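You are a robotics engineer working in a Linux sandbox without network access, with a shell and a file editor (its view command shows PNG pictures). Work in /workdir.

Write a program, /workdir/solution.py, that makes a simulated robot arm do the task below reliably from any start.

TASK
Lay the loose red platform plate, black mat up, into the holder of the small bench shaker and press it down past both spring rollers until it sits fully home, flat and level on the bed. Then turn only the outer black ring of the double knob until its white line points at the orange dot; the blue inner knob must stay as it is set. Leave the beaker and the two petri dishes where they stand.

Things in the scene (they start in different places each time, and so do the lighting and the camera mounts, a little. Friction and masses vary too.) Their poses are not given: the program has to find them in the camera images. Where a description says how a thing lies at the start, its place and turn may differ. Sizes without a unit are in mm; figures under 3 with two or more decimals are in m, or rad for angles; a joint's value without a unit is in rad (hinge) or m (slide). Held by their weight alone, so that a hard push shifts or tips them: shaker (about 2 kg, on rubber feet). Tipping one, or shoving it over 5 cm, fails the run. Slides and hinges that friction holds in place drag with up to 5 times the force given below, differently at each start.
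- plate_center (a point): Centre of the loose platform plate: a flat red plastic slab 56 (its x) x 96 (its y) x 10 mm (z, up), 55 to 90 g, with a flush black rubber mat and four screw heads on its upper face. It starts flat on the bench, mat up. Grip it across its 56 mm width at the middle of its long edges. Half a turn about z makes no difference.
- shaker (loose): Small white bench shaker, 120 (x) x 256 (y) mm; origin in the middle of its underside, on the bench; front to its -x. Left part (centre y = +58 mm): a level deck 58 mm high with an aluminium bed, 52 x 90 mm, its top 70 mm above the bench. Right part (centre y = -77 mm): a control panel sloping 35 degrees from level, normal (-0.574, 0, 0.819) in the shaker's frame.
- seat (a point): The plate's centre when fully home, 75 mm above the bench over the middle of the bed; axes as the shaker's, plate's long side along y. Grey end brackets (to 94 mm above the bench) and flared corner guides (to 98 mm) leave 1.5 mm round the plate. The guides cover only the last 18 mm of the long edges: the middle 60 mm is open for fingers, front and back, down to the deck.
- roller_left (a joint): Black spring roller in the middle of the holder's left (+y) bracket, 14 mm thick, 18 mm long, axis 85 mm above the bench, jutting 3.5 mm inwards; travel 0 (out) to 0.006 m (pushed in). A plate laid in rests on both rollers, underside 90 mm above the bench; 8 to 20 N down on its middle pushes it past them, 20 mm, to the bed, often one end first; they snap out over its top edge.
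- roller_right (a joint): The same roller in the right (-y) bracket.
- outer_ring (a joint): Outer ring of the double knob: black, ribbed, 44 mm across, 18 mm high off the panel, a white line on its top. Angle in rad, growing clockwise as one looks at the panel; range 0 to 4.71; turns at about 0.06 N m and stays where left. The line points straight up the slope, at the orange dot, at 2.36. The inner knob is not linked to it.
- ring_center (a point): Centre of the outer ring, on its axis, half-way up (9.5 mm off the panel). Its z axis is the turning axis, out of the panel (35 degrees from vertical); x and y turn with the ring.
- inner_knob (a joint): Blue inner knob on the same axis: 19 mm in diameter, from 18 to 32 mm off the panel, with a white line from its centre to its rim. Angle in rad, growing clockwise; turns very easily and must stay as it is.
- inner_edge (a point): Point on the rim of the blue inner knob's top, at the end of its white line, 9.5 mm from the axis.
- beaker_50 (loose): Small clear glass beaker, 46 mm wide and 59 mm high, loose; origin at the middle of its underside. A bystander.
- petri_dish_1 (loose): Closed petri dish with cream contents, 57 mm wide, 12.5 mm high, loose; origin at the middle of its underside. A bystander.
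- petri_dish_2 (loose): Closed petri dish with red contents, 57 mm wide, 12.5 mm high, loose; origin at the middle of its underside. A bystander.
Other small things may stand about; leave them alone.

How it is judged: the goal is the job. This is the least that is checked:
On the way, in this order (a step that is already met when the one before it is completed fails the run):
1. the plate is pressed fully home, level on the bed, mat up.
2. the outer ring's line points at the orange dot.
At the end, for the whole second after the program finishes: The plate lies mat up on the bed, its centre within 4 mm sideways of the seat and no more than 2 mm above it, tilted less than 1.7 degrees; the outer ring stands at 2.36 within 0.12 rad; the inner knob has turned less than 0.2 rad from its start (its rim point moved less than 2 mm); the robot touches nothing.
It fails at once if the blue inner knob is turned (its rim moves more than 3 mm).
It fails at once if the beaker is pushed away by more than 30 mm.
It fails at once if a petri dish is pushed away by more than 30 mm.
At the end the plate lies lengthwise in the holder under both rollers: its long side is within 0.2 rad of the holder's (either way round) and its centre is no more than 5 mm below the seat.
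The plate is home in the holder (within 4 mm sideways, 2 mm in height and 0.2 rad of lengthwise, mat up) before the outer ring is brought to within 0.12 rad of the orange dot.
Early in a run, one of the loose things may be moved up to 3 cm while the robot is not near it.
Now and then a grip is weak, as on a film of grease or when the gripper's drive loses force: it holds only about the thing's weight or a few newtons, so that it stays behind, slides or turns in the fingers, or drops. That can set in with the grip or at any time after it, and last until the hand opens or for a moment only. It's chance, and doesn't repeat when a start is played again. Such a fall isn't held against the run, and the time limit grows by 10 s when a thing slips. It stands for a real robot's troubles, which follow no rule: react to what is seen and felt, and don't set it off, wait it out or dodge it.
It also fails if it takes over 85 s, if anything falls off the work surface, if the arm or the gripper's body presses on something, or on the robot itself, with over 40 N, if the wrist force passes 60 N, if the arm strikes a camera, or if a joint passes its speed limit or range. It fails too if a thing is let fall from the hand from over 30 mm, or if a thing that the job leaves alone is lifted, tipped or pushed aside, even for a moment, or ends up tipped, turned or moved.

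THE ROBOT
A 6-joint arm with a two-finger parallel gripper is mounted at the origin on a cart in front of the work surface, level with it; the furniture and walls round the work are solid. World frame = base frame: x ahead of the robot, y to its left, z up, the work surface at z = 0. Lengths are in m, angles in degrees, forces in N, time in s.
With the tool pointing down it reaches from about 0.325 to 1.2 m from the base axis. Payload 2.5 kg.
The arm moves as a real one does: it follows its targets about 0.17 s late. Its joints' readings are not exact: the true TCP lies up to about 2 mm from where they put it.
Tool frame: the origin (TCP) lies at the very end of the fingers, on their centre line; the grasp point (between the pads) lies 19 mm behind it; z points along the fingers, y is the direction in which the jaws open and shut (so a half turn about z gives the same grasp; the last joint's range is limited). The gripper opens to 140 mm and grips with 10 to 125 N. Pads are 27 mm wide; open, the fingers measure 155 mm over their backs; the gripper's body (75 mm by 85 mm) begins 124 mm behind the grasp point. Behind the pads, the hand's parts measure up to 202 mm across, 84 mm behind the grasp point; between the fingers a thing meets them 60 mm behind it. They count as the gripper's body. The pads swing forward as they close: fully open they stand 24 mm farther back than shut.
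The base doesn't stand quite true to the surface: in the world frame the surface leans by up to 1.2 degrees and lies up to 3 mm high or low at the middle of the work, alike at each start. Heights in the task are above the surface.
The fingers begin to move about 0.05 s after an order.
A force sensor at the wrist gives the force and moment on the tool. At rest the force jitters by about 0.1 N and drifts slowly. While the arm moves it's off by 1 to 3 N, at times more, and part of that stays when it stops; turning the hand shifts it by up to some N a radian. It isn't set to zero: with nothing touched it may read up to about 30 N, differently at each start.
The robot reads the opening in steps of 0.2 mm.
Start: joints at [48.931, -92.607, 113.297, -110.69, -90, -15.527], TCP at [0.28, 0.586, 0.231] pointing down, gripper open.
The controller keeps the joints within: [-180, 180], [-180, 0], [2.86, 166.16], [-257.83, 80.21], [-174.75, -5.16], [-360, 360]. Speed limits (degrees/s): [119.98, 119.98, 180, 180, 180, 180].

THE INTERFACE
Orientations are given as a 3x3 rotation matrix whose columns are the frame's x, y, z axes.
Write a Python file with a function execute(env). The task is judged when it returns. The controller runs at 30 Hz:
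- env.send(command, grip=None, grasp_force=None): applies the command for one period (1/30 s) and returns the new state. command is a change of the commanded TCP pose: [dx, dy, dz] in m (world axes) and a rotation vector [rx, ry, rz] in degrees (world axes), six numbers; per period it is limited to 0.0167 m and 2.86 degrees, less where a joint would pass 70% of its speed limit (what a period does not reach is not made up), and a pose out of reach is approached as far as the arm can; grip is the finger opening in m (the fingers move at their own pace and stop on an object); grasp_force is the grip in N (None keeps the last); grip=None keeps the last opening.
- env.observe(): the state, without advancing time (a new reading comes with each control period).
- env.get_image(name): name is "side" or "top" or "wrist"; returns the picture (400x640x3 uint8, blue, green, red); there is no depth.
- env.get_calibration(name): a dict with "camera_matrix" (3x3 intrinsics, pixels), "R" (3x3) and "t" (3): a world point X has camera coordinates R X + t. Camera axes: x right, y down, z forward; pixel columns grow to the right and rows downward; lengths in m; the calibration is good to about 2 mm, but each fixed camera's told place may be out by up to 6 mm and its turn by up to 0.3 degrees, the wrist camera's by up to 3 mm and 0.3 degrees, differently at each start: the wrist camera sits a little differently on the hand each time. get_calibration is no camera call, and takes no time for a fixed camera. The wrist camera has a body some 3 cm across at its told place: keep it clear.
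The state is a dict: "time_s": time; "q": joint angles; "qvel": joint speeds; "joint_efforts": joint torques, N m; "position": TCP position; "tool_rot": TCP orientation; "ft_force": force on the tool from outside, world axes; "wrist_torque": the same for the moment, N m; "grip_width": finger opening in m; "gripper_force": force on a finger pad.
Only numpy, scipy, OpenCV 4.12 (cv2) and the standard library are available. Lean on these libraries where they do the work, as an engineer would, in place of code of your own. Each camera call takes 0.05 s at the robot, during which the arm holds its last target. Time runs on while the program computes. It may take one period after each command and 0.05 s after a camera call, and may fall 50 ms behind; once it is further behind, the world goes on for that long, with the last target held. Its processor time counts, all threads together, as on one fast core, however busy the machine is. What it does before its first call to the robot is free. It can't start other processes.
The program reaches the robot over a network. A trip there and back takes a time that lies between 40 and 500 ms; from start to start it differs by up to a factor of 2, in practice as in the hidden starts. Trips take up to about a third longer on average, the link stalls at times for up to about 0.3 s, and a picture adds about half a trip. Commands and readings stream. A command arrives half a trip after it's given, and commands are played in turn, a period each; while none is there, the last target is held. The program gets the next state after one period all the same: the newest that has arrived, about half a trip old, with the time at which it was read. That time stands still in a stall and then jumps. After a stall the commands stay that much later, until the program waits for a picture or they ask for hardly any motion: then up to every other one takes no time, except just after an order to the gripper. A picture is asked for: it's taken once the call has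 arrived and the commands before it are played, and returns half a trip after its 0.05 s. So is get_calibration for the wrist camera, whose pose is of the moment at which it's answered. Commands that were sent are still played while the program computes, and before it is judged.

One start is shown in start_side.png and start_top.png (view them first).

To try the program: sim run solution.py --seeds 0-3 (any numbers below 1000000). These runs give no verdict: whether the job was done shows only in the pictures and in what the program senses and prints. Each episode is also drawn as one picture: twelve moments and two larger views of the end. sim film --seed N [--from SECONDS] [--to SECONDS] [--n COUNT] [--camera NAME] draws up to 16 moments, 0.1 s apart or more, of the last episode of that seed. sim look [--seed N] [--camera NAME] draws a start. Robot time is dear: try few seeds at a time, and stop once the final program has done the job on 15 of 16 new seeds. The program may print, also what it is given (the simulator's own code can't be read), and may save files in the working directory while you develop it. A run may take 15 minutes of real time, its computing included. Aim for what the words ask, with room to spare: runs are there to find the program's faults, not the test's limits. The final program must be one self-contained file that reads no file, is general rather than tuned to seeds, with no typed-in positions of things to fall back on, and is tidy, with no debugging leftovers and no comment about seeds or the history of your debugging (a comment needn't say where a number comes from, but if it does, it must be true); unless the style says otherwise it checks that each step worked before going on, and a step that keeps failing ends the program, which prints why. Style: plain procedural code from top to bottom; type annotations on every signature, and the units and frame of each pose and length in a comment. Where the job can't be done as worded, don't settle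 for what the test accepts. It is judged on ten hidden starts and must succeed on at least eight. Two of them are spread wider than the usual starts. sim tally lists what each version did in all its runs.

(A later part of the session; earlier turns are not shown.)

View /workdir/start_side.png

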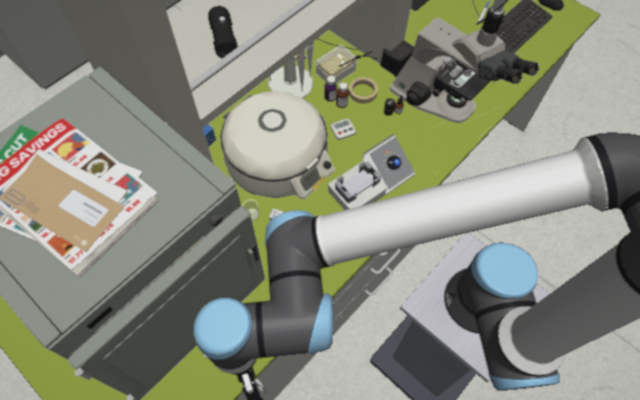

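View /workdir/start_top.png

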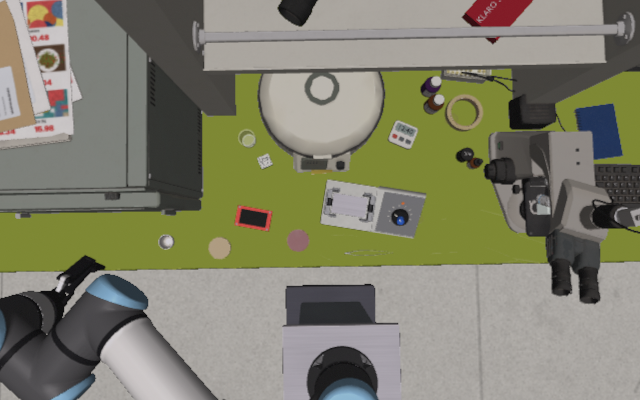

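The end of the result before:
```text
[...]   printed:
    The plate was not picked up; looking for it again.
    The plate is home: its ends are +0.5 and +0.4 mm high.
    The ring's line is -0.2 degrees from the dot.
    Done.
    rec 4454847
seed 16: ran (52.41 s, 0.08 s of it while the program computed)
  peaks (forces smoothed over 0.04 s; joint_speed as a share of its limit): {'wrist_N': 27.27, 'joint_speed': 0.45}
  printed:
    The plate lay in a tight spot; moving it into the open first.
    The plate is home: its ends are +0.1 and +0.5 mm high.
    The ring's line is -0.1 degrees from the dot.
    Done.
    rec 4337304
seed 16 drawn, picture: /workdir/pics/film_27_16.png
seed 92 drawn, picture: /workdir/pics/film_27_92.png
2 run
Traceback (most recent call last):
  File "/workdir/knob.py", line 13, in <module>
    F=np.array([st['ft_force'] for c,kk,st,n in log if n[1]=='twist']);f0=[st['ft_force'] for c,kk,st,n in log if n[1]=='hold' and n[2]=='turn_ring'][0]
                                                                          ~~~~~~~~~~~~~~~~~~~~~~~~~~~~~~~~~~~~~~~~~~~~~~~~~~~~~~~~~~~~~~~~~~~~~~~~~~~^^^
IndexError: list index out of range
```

```bash
cd /workdir; sed -n '/^def press_home/,$p' solution.py; awk 'length>112' solution.py; python3 -m pyflakes solution.py 2>&1 | head; sim run solution.py --seeds 2000-2007
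```

```text
def press_home(robot: Robot, shaker: Pose) -> Pose:
    """Press the plate past the rollers with shut fingers; takes and returns the shaker (world frame)."""
    for attempt in range(ATTEMPTS + 1):
        view = look(robot)
        shaker = find_shaker(view, shaker, HOLDER_MARKS)
        home = shaker @ HOME  # world frame
        plate = find_plate(view)
        if plate is None or difference(home, plate)[0] > ROLLER_RISE + 0.006:
            raise Failure("the plate has left the holder")
        offset = relative(home, facing_like(plate, home))
        ends = transform(offset, [[-PLATE_LENGTH / 2, 0, 0], [PLATE_LENGTH / 2, 0, 0]])[:, 2]  # m above home
        if attempt > 0 and ends.max() < 0.0025 and np.ptp(ends) < 0.0025:
            print(f"The plate is home: its ends are {ends[0] * 1000:+.1f} and {ends[1] * 1000:+.1f} mm high.")
            return shaker
        if attempt == ATTEMPTS:
            break
        along = 0.025 * np.sign(ends[1] - ends[0]) if np.ptp(ends) > 0.003 and attempt > 0 else 0.0  # m
        pressed = home @ frame((along, 0, 0)) @ FLIP  # TCP, world frame
        set_fingers(robot, 0.0)
        move(robot, raised(pressed, ends.max() + 0.003))
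        settle(robot)
        unloaded = hold(robot, 0.1)
        if not feel_towards(robot, raised(pressed, 0.0015), CREEP_SPEED, PRESS_FORCE, unloaded):
            feel_towards(robot, raised(pressed, -0.003), 0.003, 0.7 * PRESS_FORCE, unloaded)
        hold(robot, 0.2)
        move(robot, raised(pressed, 0.035))
        order_fingers(robot, VIEW_OPENING)
        move(robot, raised(home @ FLIP, 0.07))
        set_fingers(robot, VIEW_OPENING)
    raise Failure("the plate does not go fully home")


# ---------------------------------------------------------------- the ring

def ring_hand(dial: Pose, turn: float, lean: float, height: float) -> Pose:
    """TCP (world frame) on the axis of a dial (world frame), the fingertips a height (m) off the panel.

    The hand is turned about dial z and leant about the jaws' axis, both in degrees.
    """
    grip = RING_HEIGHT / 2 - RING_DEPTH  # m behind the fingertips, the point that stays on the axis
    return (dial @ frame((0, 0, height + grip), "ZY", (turn, lean)) @ FLIP
            @ frame((0, 0, grip + setback(RING_DIAMETER))))


def plan_turn(dial: Pose, angle: float) -> tuple[float, float]:
    """First turn and lean (degrees) of the hand that keep the arm unfolded while it undoes an angle.

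    The dial is in the world frame. The hand leans off the ring's axis only as far as it must.
    """
    for lean, middle in product((0, 4, 8, 12, 16), (0, -20, -40)):
        start = middle + angle / 2
        poses = [ring_hand(dial, turn, lean, height)
                 for turn in np.linspace(start, start - angle, 5) for height in (RING_DEPTH, RING_STANDOFF)]
        if fold_margin(np.array(poses)) > 0:
            return start, lean
    raise Failure("the ring is too near the robot's base to be turned")


def twist(robot: Robot, dial: Pose, turns: Array, lean: float, unloaded: Array) -> None:
    """Take the held ring through turns (degrees) about the dial (world frame), one in each period.

    The hand gives way to the load, the wrist force less its unloaded reading (N, world axes),
    so that it does not drag the shaker along.
    """
    softness, dead_band, most = 0.00004, 2.5, 0.003  # m/s per N, N, m
    give = np.zeros(3)  # m, world axes
    for turn in turns:
        load = robot.state["ft_force"] - unloaded
        load *= 1 - dead_band / max(np.linalg.norm(load), dead_band)
        give = np.clip(give + load * softness / RATE, -most, most)
        step(robot, frame(give) @ ring_hand(dial, turn, lean, RING_DEPTH))


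def turn_ring(robot: Robot, shaker: Pose) -> None:
    """Turn the outer ring to the orange dot; the shaker is in the world frame."""
    opening = RING_DIAMETER + 2 * FINGER_PLAY  # m
    angle = ring_angle(look(robot), shaker @ DIAL)
    for _ in range(ATTEMPTS):
        start, lean = plan_turn(shaker @ DIAL, angle)
        move(robot, ring_hand(shaker @ DIAL, start, lean, RING_STANDOFF), 0.9)
        view = look(robot)
        shaker = track_shaker(view, shaker, [])
        dial = shaker @ DIAL  # world frame
        angle = ring_angle(view, dial)

        order_fingers(robot, opening)
        move(robot, ring_hand(dial, start, lean, RING_HEIGHT + 0.006), 0.5)
        settle(robot)
        unloaded = hold(robot, 0.1)
        blocked = feel_towards(robot, ring_hand(dial, start, lean, RING_DEPTH), 0.025, BUMP_FORCE, unloaded)
        if not blocked and abs(set_fingers(robot, RING_DIAMETER - 0.01) - RING_DIAMETER) < WIDTH_TOLERANCE:
            shares = np.pad(eased(abs(angle) / 30 + 0.3), round(0.4 * RATE), "edge")
            twist(robot, dial, start - shares * angle, lean, unloaded)
        set_fingers(robot, opening)
        move(robot, frame(dial[:3, 2] * (RING_STANDOFF - RING_DEPTH)) @ robot.pose, 0.5)
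        set_fingers(robot, VIEW_OPENING)

        view = look(robot)
        shaker = track_shaker(view, shaker, [])
        angle = ring_angle(view, shaker @ DIAL)
        if abs(angle) < RING_TOLERANCE:
            print(f"The ring's line is {angle:+.1f} degrees from the dot.")
            return
    raise Failure(f"the ring's line stays {angle:.0f} degrees off the dot")


# ---------------------------------------------------------------- the job

def execute(env: Any) -> None:
    state = env.observe()
    calibration = env.get_calibration("wrist")
    pose = read_pose(state)  # TCP, world frame
    robot = Robot(env, state, pose, np.asarray(calibration["camera_matrix"]),
                  relative(pose, camera_pose(calibration)))
    try:
        calibrate_mount(robot)
        view = look_from_top(robot)
        plate = rough_plate(view)  # world frame
        shaker = rough_shaker(view, unproject(view, view.lens[:2, 2], 0.0), 0.6)  # world frame
        if plate is None or shaker is None:
            raise Failure("the top camera does not show both the plate and the shaker")
        bench = map_bench(view, plate, shaker)
        shaker = load_plate(robot, bench, plate, shaker)
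        shaker = press_home(robot, shaker)
        turn_ring(robot, shaker)
        print("Done.")
    except Failure as reason:
        print(f"Stopped: {reason}.")
seed 2000: ran (39.28 s, 0.12 s of it while the program computed)
  peaks (forces smoothed over 0.04 s; joint_speed as a share of its limit): {'wrist_N': 25.68, 'joint_speed': 0.45}
  printed:
    The plate is home: its ends are +0.0 and +0.5 mm high.
    The ring's line is +0.0 degrees from the dot.
    Done.
seed 2001: ran (57.1 s, 0.11 s of it while the program computed)
  peaks (forces smoothed over 0.04 s; joint_speed as a share of its limit): {'wrist_N': 27.75, 'joint_speed': 0.43}
  printed:
    The plate lay in a tight spot; moving it into the open first.
    The plate is home: its ends are +0.2 and +0.5 mm high.
    The ring's line is +0.3 degrees from the dot.
    Done.
seed 2002: ran (43.75 s, 0.09 s of it while the program computed)
  peaks (forces smoothed over 0.04 s; joint_speed as a share of its limit): {'wrist_N': 25.18, 'joint_speed': 0.43}
  printed:
    The plate was not picked up; looking for it again.
    The plate is home: its ends are +0.2 and +0.8 mm high.
    The ring's line is +0.1 degrees from the dot.
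    Done.
seed 2003: ran (40.49 s, 0.15 s of it while the program computed)
  peaks (forces smoothed over 0.04 s; joint_speed as a share of its limit): {'wrist_N': 25.7, 'joint_speed': 0.45}
  printed:
    The plate is home: its ends are +0.3 and -0.3 mm high.
    The ring's line is -0.2 degrees from the dot.
    Done.
seed 2004: ran (50.24 s, 0.11 s of it while the program computed)
  peaks (forces smoothed over 0.04 s; joint_speed as a share of its limit): {'wrist_N': 24.25, 'joint_speed': 0.44}
  printed:
    The plate lay in a tight spot; moving it into the open first.
    The plate is home: its ends are +0.2 and +0.3 mm high.
    The ring's line is +0.1 degrees from the dot.
    Done.
seed 2005: ran (61.48 s, 0.2 s of it while the program computed)
  peaks (forces smoothed over 0.04 s; joint_speed as a share of its limit): {'wrist_N': 26.06, 'joint_speed': 0.44}
  printed:
    The plate was not picked up; looking for it again.
    The plate lay in a tight spot; moving it into the open first.
    The plate is home: its ends are -0.1 and +0.4 mm high.
    The ring's line is -0.0 degrees from the dot.
    Done.
seed 2006: ran (48.54 s, 0.09 s of it while the program computed)
  peaks (forces smoothed over 0.04 s; joint_speed as a share of its limit): {'wrist_N': 27.44, 'joint_speed': 0.44}
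  printed:
    The plate was not picked up; looking for it again.
    The plate is home: its ends are +0.0 and -0.0 mm high.
    The ring's line is +0.5 degrees from the dot.
    Done.
seed 2007: ran (41.68 s, 0.11 s of it while the program computed)
  peaks (forces smoothed over 0.04 s; joint_speed as a share of its limit): {'wrist_N': 27.18, 'joint_speed': 0.44}
  printed:
    The plate is home: its ends are -0.3 and +0.2 mm high.
    The ring's line is -0.2 degrees from the dot.
    Done.
seed 2000 drawn, picture: /workdir/pics/film_35_2000.png
seed 2001 drawn, picture: /workdir/pics/film_35_2001.png
seed 2002 drawn, picture: /workdir/pics/film_35_2002.png
seed 2003 drawn, picture: /workdir/pics/film_35_2003.png
seed 2004 drawn, picture: /workdir/pics/film_35_2004.png
seed 2005 drawn, picture: /workdir/pics/film_35_2005.png
seed 2006 drawn, picture: /workdir/pics/film_35_2006.png
seed 2007 drawn, picture: /workdir/pics/film_35_2007.png
8 run
```

```bash
cd /workdir; sim run solution.py --seeds 2008-2015 | tee o2.txt | grep -v drawn; python3 -c "
import cv2,glob,numpy as np
T=[]
for s in range(2000,2016):
    im=cv2.imread(sorted(glob.glob(f'pics/film_*_{s}.png'))[-1])[675:];t=np.hstack([im[100:380,40:480],im[90:370,700:1140]]).copy();cv2.putText(t,str(s),(5,20),0,.7,(255,255,255),2);T.append(t)
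for k in(0,1):cv2.imwrite(f'm{k}.png',np.vstack([np.hstack(T[i:i+2]) for i in range(8*k,8*k+8,2)]))"
```

View /workdir/m0.png

View /workdir/m1.png

```text
seed 2008: ran (41.18 s, 0.11 s of it while the program computed)
  peaks (forces smoothed over 0.04 s; joint_speed as a share of its limit): {'wrist_N': 26.77, 'joint_speed': 0.44}
  printed:
    The plate is home: its ends are +0.2 and +0.5 mm high.
    The ring's line is -0.0 degrees from the dot.
    Done.
seed 2009: ran (38.87 s, 0.16 s of it while the program computed)
  peaks (forces smoothed over 0.04 s; joint_speed as a share of its limit): {'wrist_N': 23.65, 'joint_speed': 0.45}
  printed:
    The plate is home: its ends are +0.4 and -0.1 mm high.
    The ring's line is -0.1 degrees from the dot.
    Done.
seed 2010: ran (43.1 s, 0.15 s of it while the program computed)
  peaks (forces smoothed over 0.04 s; joint_speed as a share of its limit): {'wrist_N': 23.72, 'joint_speed': 0.45}
  printed:
    The plate is home: its ends are +0.1 and -0.7 mm high.
    The ring's line is +0.3 degrees from the dot.
    Done.
seed 2011: ran (42.59 s, 0.17 s of it while the program computed)
  peaks (forces smoothed over 0.04 s; joint_speed as a share of its limit): {'wrist_N': 22.87, 'joint_speed': 0.44}
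  printed:
    The plate is home: its ends are -0.4 and -0.7 mm high.
    The ring's line is -0.0 degrees from the dot.
    Done.
seed 2012: ran (43.05 s, 0.14 s of it while the program computed)
  peaks (forces smoothed over 0.04 s; joint_speed as a share of its limit): {'wrist_N': 24.22, 'joint_speed': 0.44}
  printed:
    The plate was not picked up; looking for it again.
    The plate is home: its ends are +0.5 and +1.2 mm high.
    The ring's line is +0.3 degrees from the dot.
    Done.
seed 2013: ran (39.88 s, 0.16 s of it while the program computed)
  peaks (forces smoothed over 0.04 s; joint_speed as a share of its limit): {'wrist_N': 23.82, 'joint_speed': 0.43}
  printed:
    The plate is home: its ends are +0.1 and +0.3 mm high.
    The ring's line is +0.1 degrees from the dot.
    Done.
seed 2014: ran (41.97 s, 0.07 s of it while the program computed)
  peaks (forces smoothed over 0.04 s; joint_speed as a share of its limit): {'wrist_N': 28.26, 'joint_speed': 0.44}
  printed:
    The plate is home: its ends are -0.6 and -0.7 mm high.
    The ring's line is -0.2 degrees from the dot.
    Done.
seed 2015: ran (38.19 s, 0.14 s of it while the program computed)
  peaks (forces smoothed over 0.04 s; joint_speed as a share of its limit): {'wrist_N': 24.54, 'joint_speed': 0.43}
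  printed:
    The plate is home: its ends are +0.4 and +0.7 mm high.
    The ring's line is +0.7 degrees from the dot.
    Done.
8 run
```

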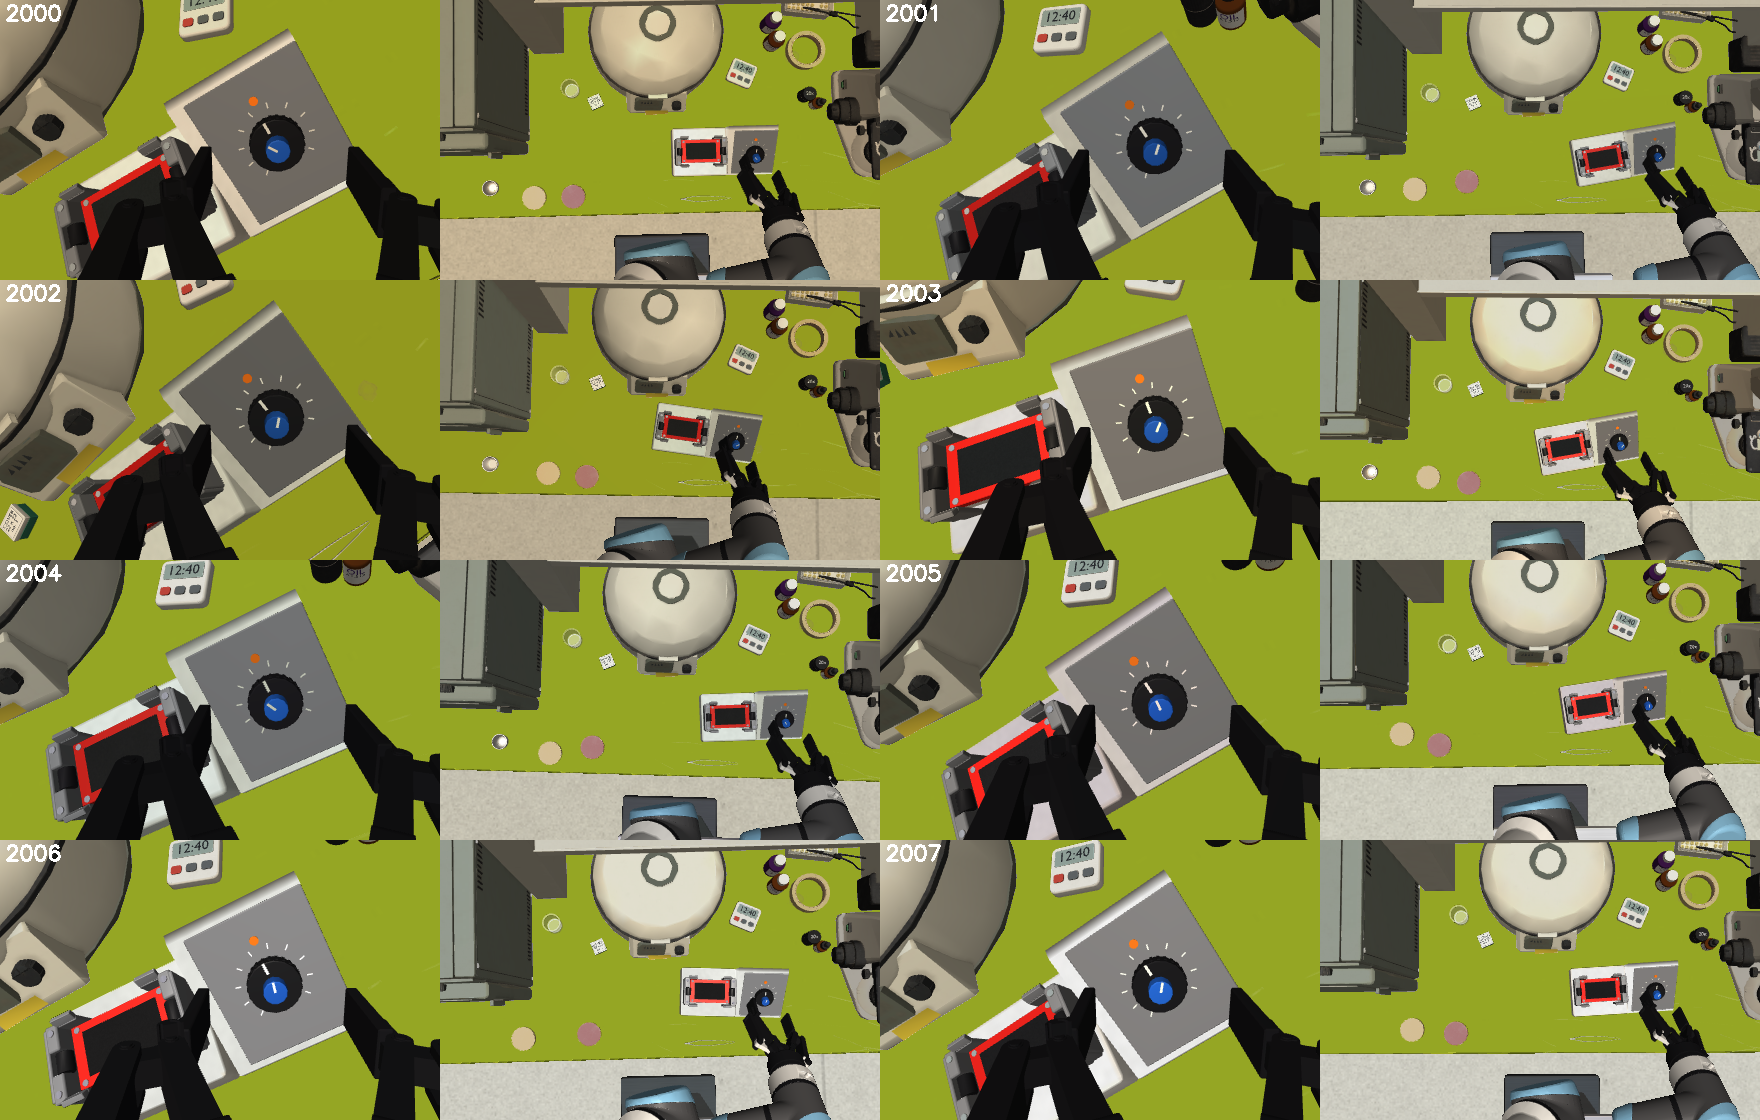

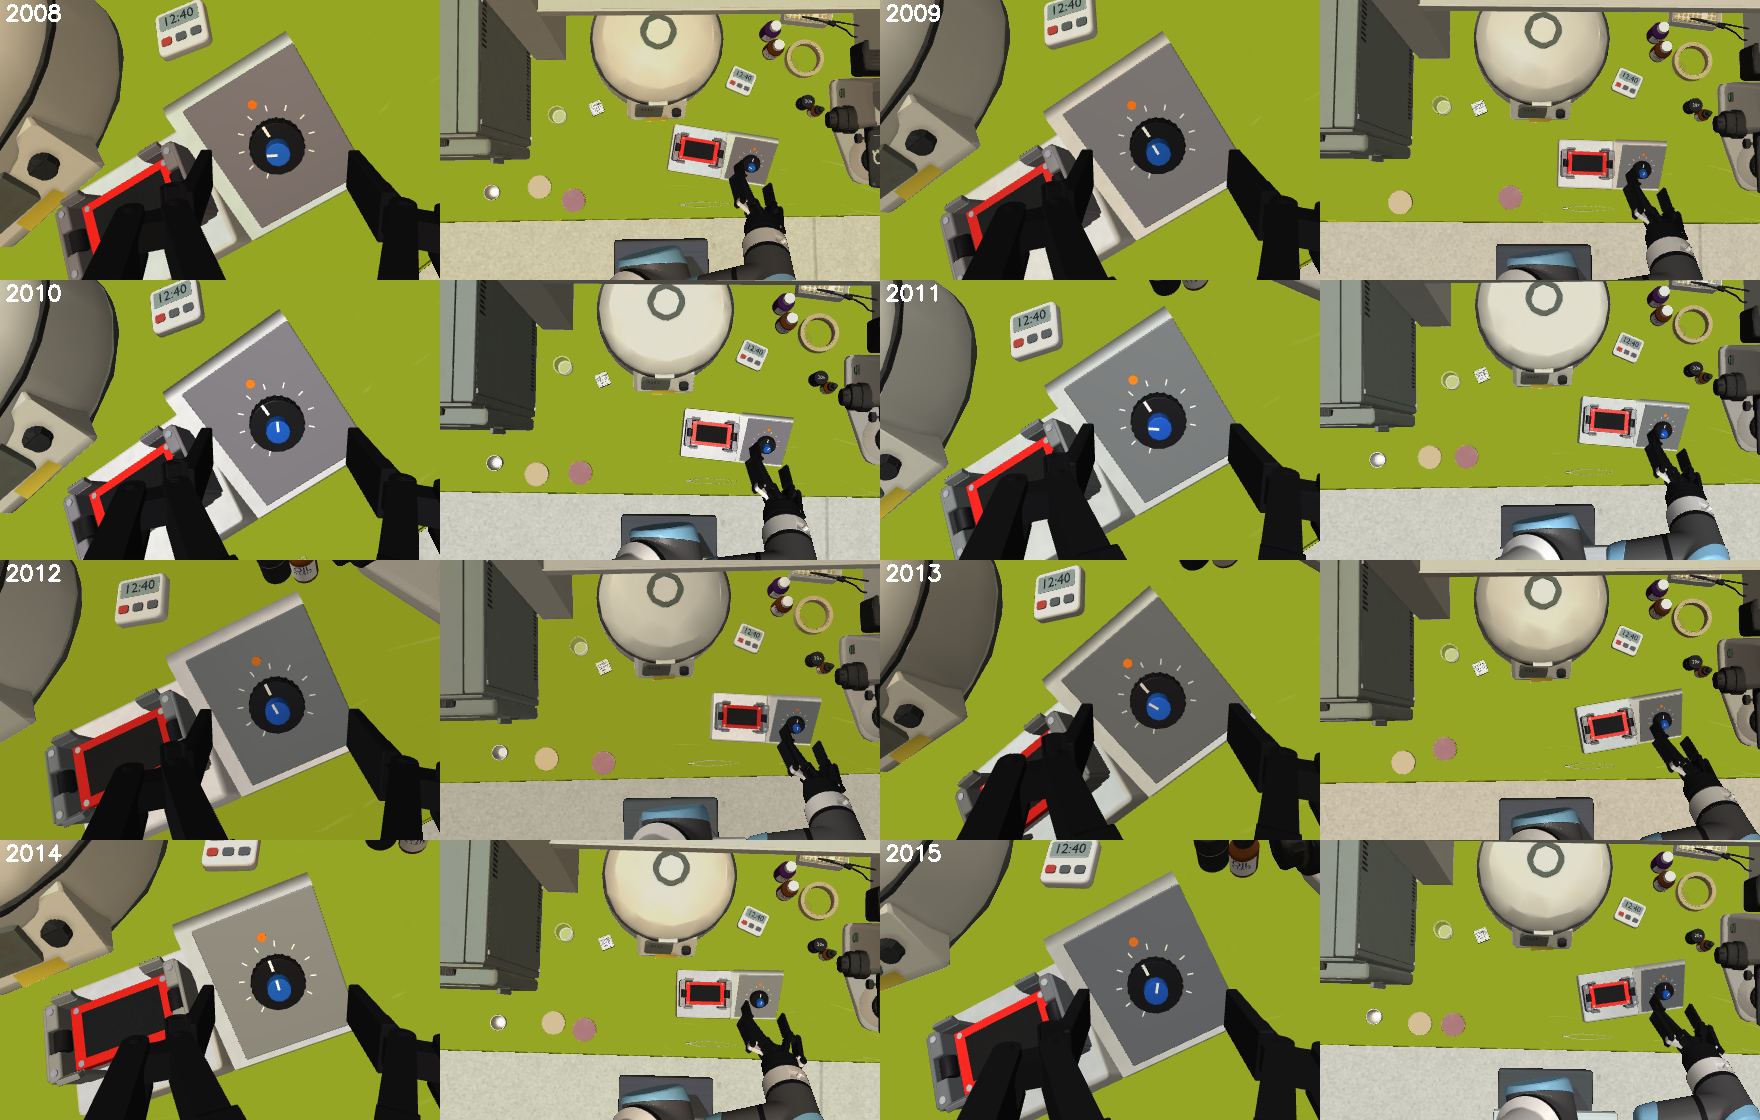

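```bash
cd /workdir; rm -f f_*.png; for s in 2002 2005 2006 2012; do f=$(sim film --seed $s --from 2 --to 14 --n 12 --camera wrist | awk '{print $2}'); cp $f f_$s.png; done
for s in $(seq 2000 2015); do f=$(sim film --seed $s --from 0 --n 2 --camera top | awk '{print $2}'); cp $f g_$s.png; done
python3 -c "
import cv2,numpy as np
F=[cv2.imread(f'f_{s}.png') for s in(2002,2005,2006,2012)];print(F[0].shape)
F=[cv2.resize(f,(960,960*f.shape[0]//f.shape[1]),interpolation=cv2.INTER_AREA) for f in F]
cv2.imwrite('m0.png',np.vstack([np.hstack(F[:2]),np.hstack(F[2:])]))
G=[cv2.imread(f'g_{s}.png') for s in range(2000,2016)];print(G[0].shape);cv2.imwrite('m1.png',G[1])"; sim tally | tail -25
```

View /workdir/m0.png

View /workdir/m1.png

```text
(675, 1200, 3)
(450, 1200, 3)
versions 1-1: 1 runs
version 2, probe1.py: 1 runs, on seeds 1; peak wrist force 2 N, highest fall 0 mm, largest shift of a thing to be left alone 0 mm
version 3, dev.py: 1 runs, on seeds 1; peak wrist force 40 N, highest fall 0 mm, largest shift of a thing to be left alone 0 mm
version 4, probe2.py: 3 runs, on seeds 2,20,71; peak wrist force 28 N, highest fall 0 mm, largest shift of a thing to be left alone 0 mm
version 5, dev.py: 3 runs, on seeds 0,37,94; peak wrist force 29 N, highest fall 6 mm, largest shift of a thing to be left alone 0 mm
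version 6, dev.py: 6 runs, on seeds 7,12,16,37,71,94; peak wrist force 28 N, highest fall 0 mm, largest shift of a thing to be left alone 0 mm
version 7, dev.py: 4 runs, on seeds 16,30-31,52; peak wrist force 27 N, highest fall 2 mm, largest shift of a thing to be left alone 0 mm
version 8, dev2.py: 1 runs, on seeds 3; peak wrist force 23 N, highest fall 95 mm, largest shift of a thing to be left alone 0 mm
version 9, dev2.py: 1 runs, on seeds 5; peak wrist force 27 N, highest fall 20 mm, largest shift of a thing to be left alone 0 mm
version 10, dev2.py: 1 runs, on seeds 19; peak wrist force 25 N, highest fall 71 mm, largest shift of a thing to be left alone 0 mm
version 11, dev.py: 3 runs, on seeds 28,75,92; peak wrist force 42 N, highest fall 0 mm, largest shift of a thing to be left alone 0 mm
version 12, dev.py: 2 runs, on seeds 16,92; peak wrist force 29 N, highest fall 0 mm, largest shift of a thing to be left alone 0 mm
version 13, solution.py as it stands: 16 runs, on seeds 2000-2015; peak wrist force 28 N, highest fall 19 mm, largest shift of a thing to be left alone 0 mm
```

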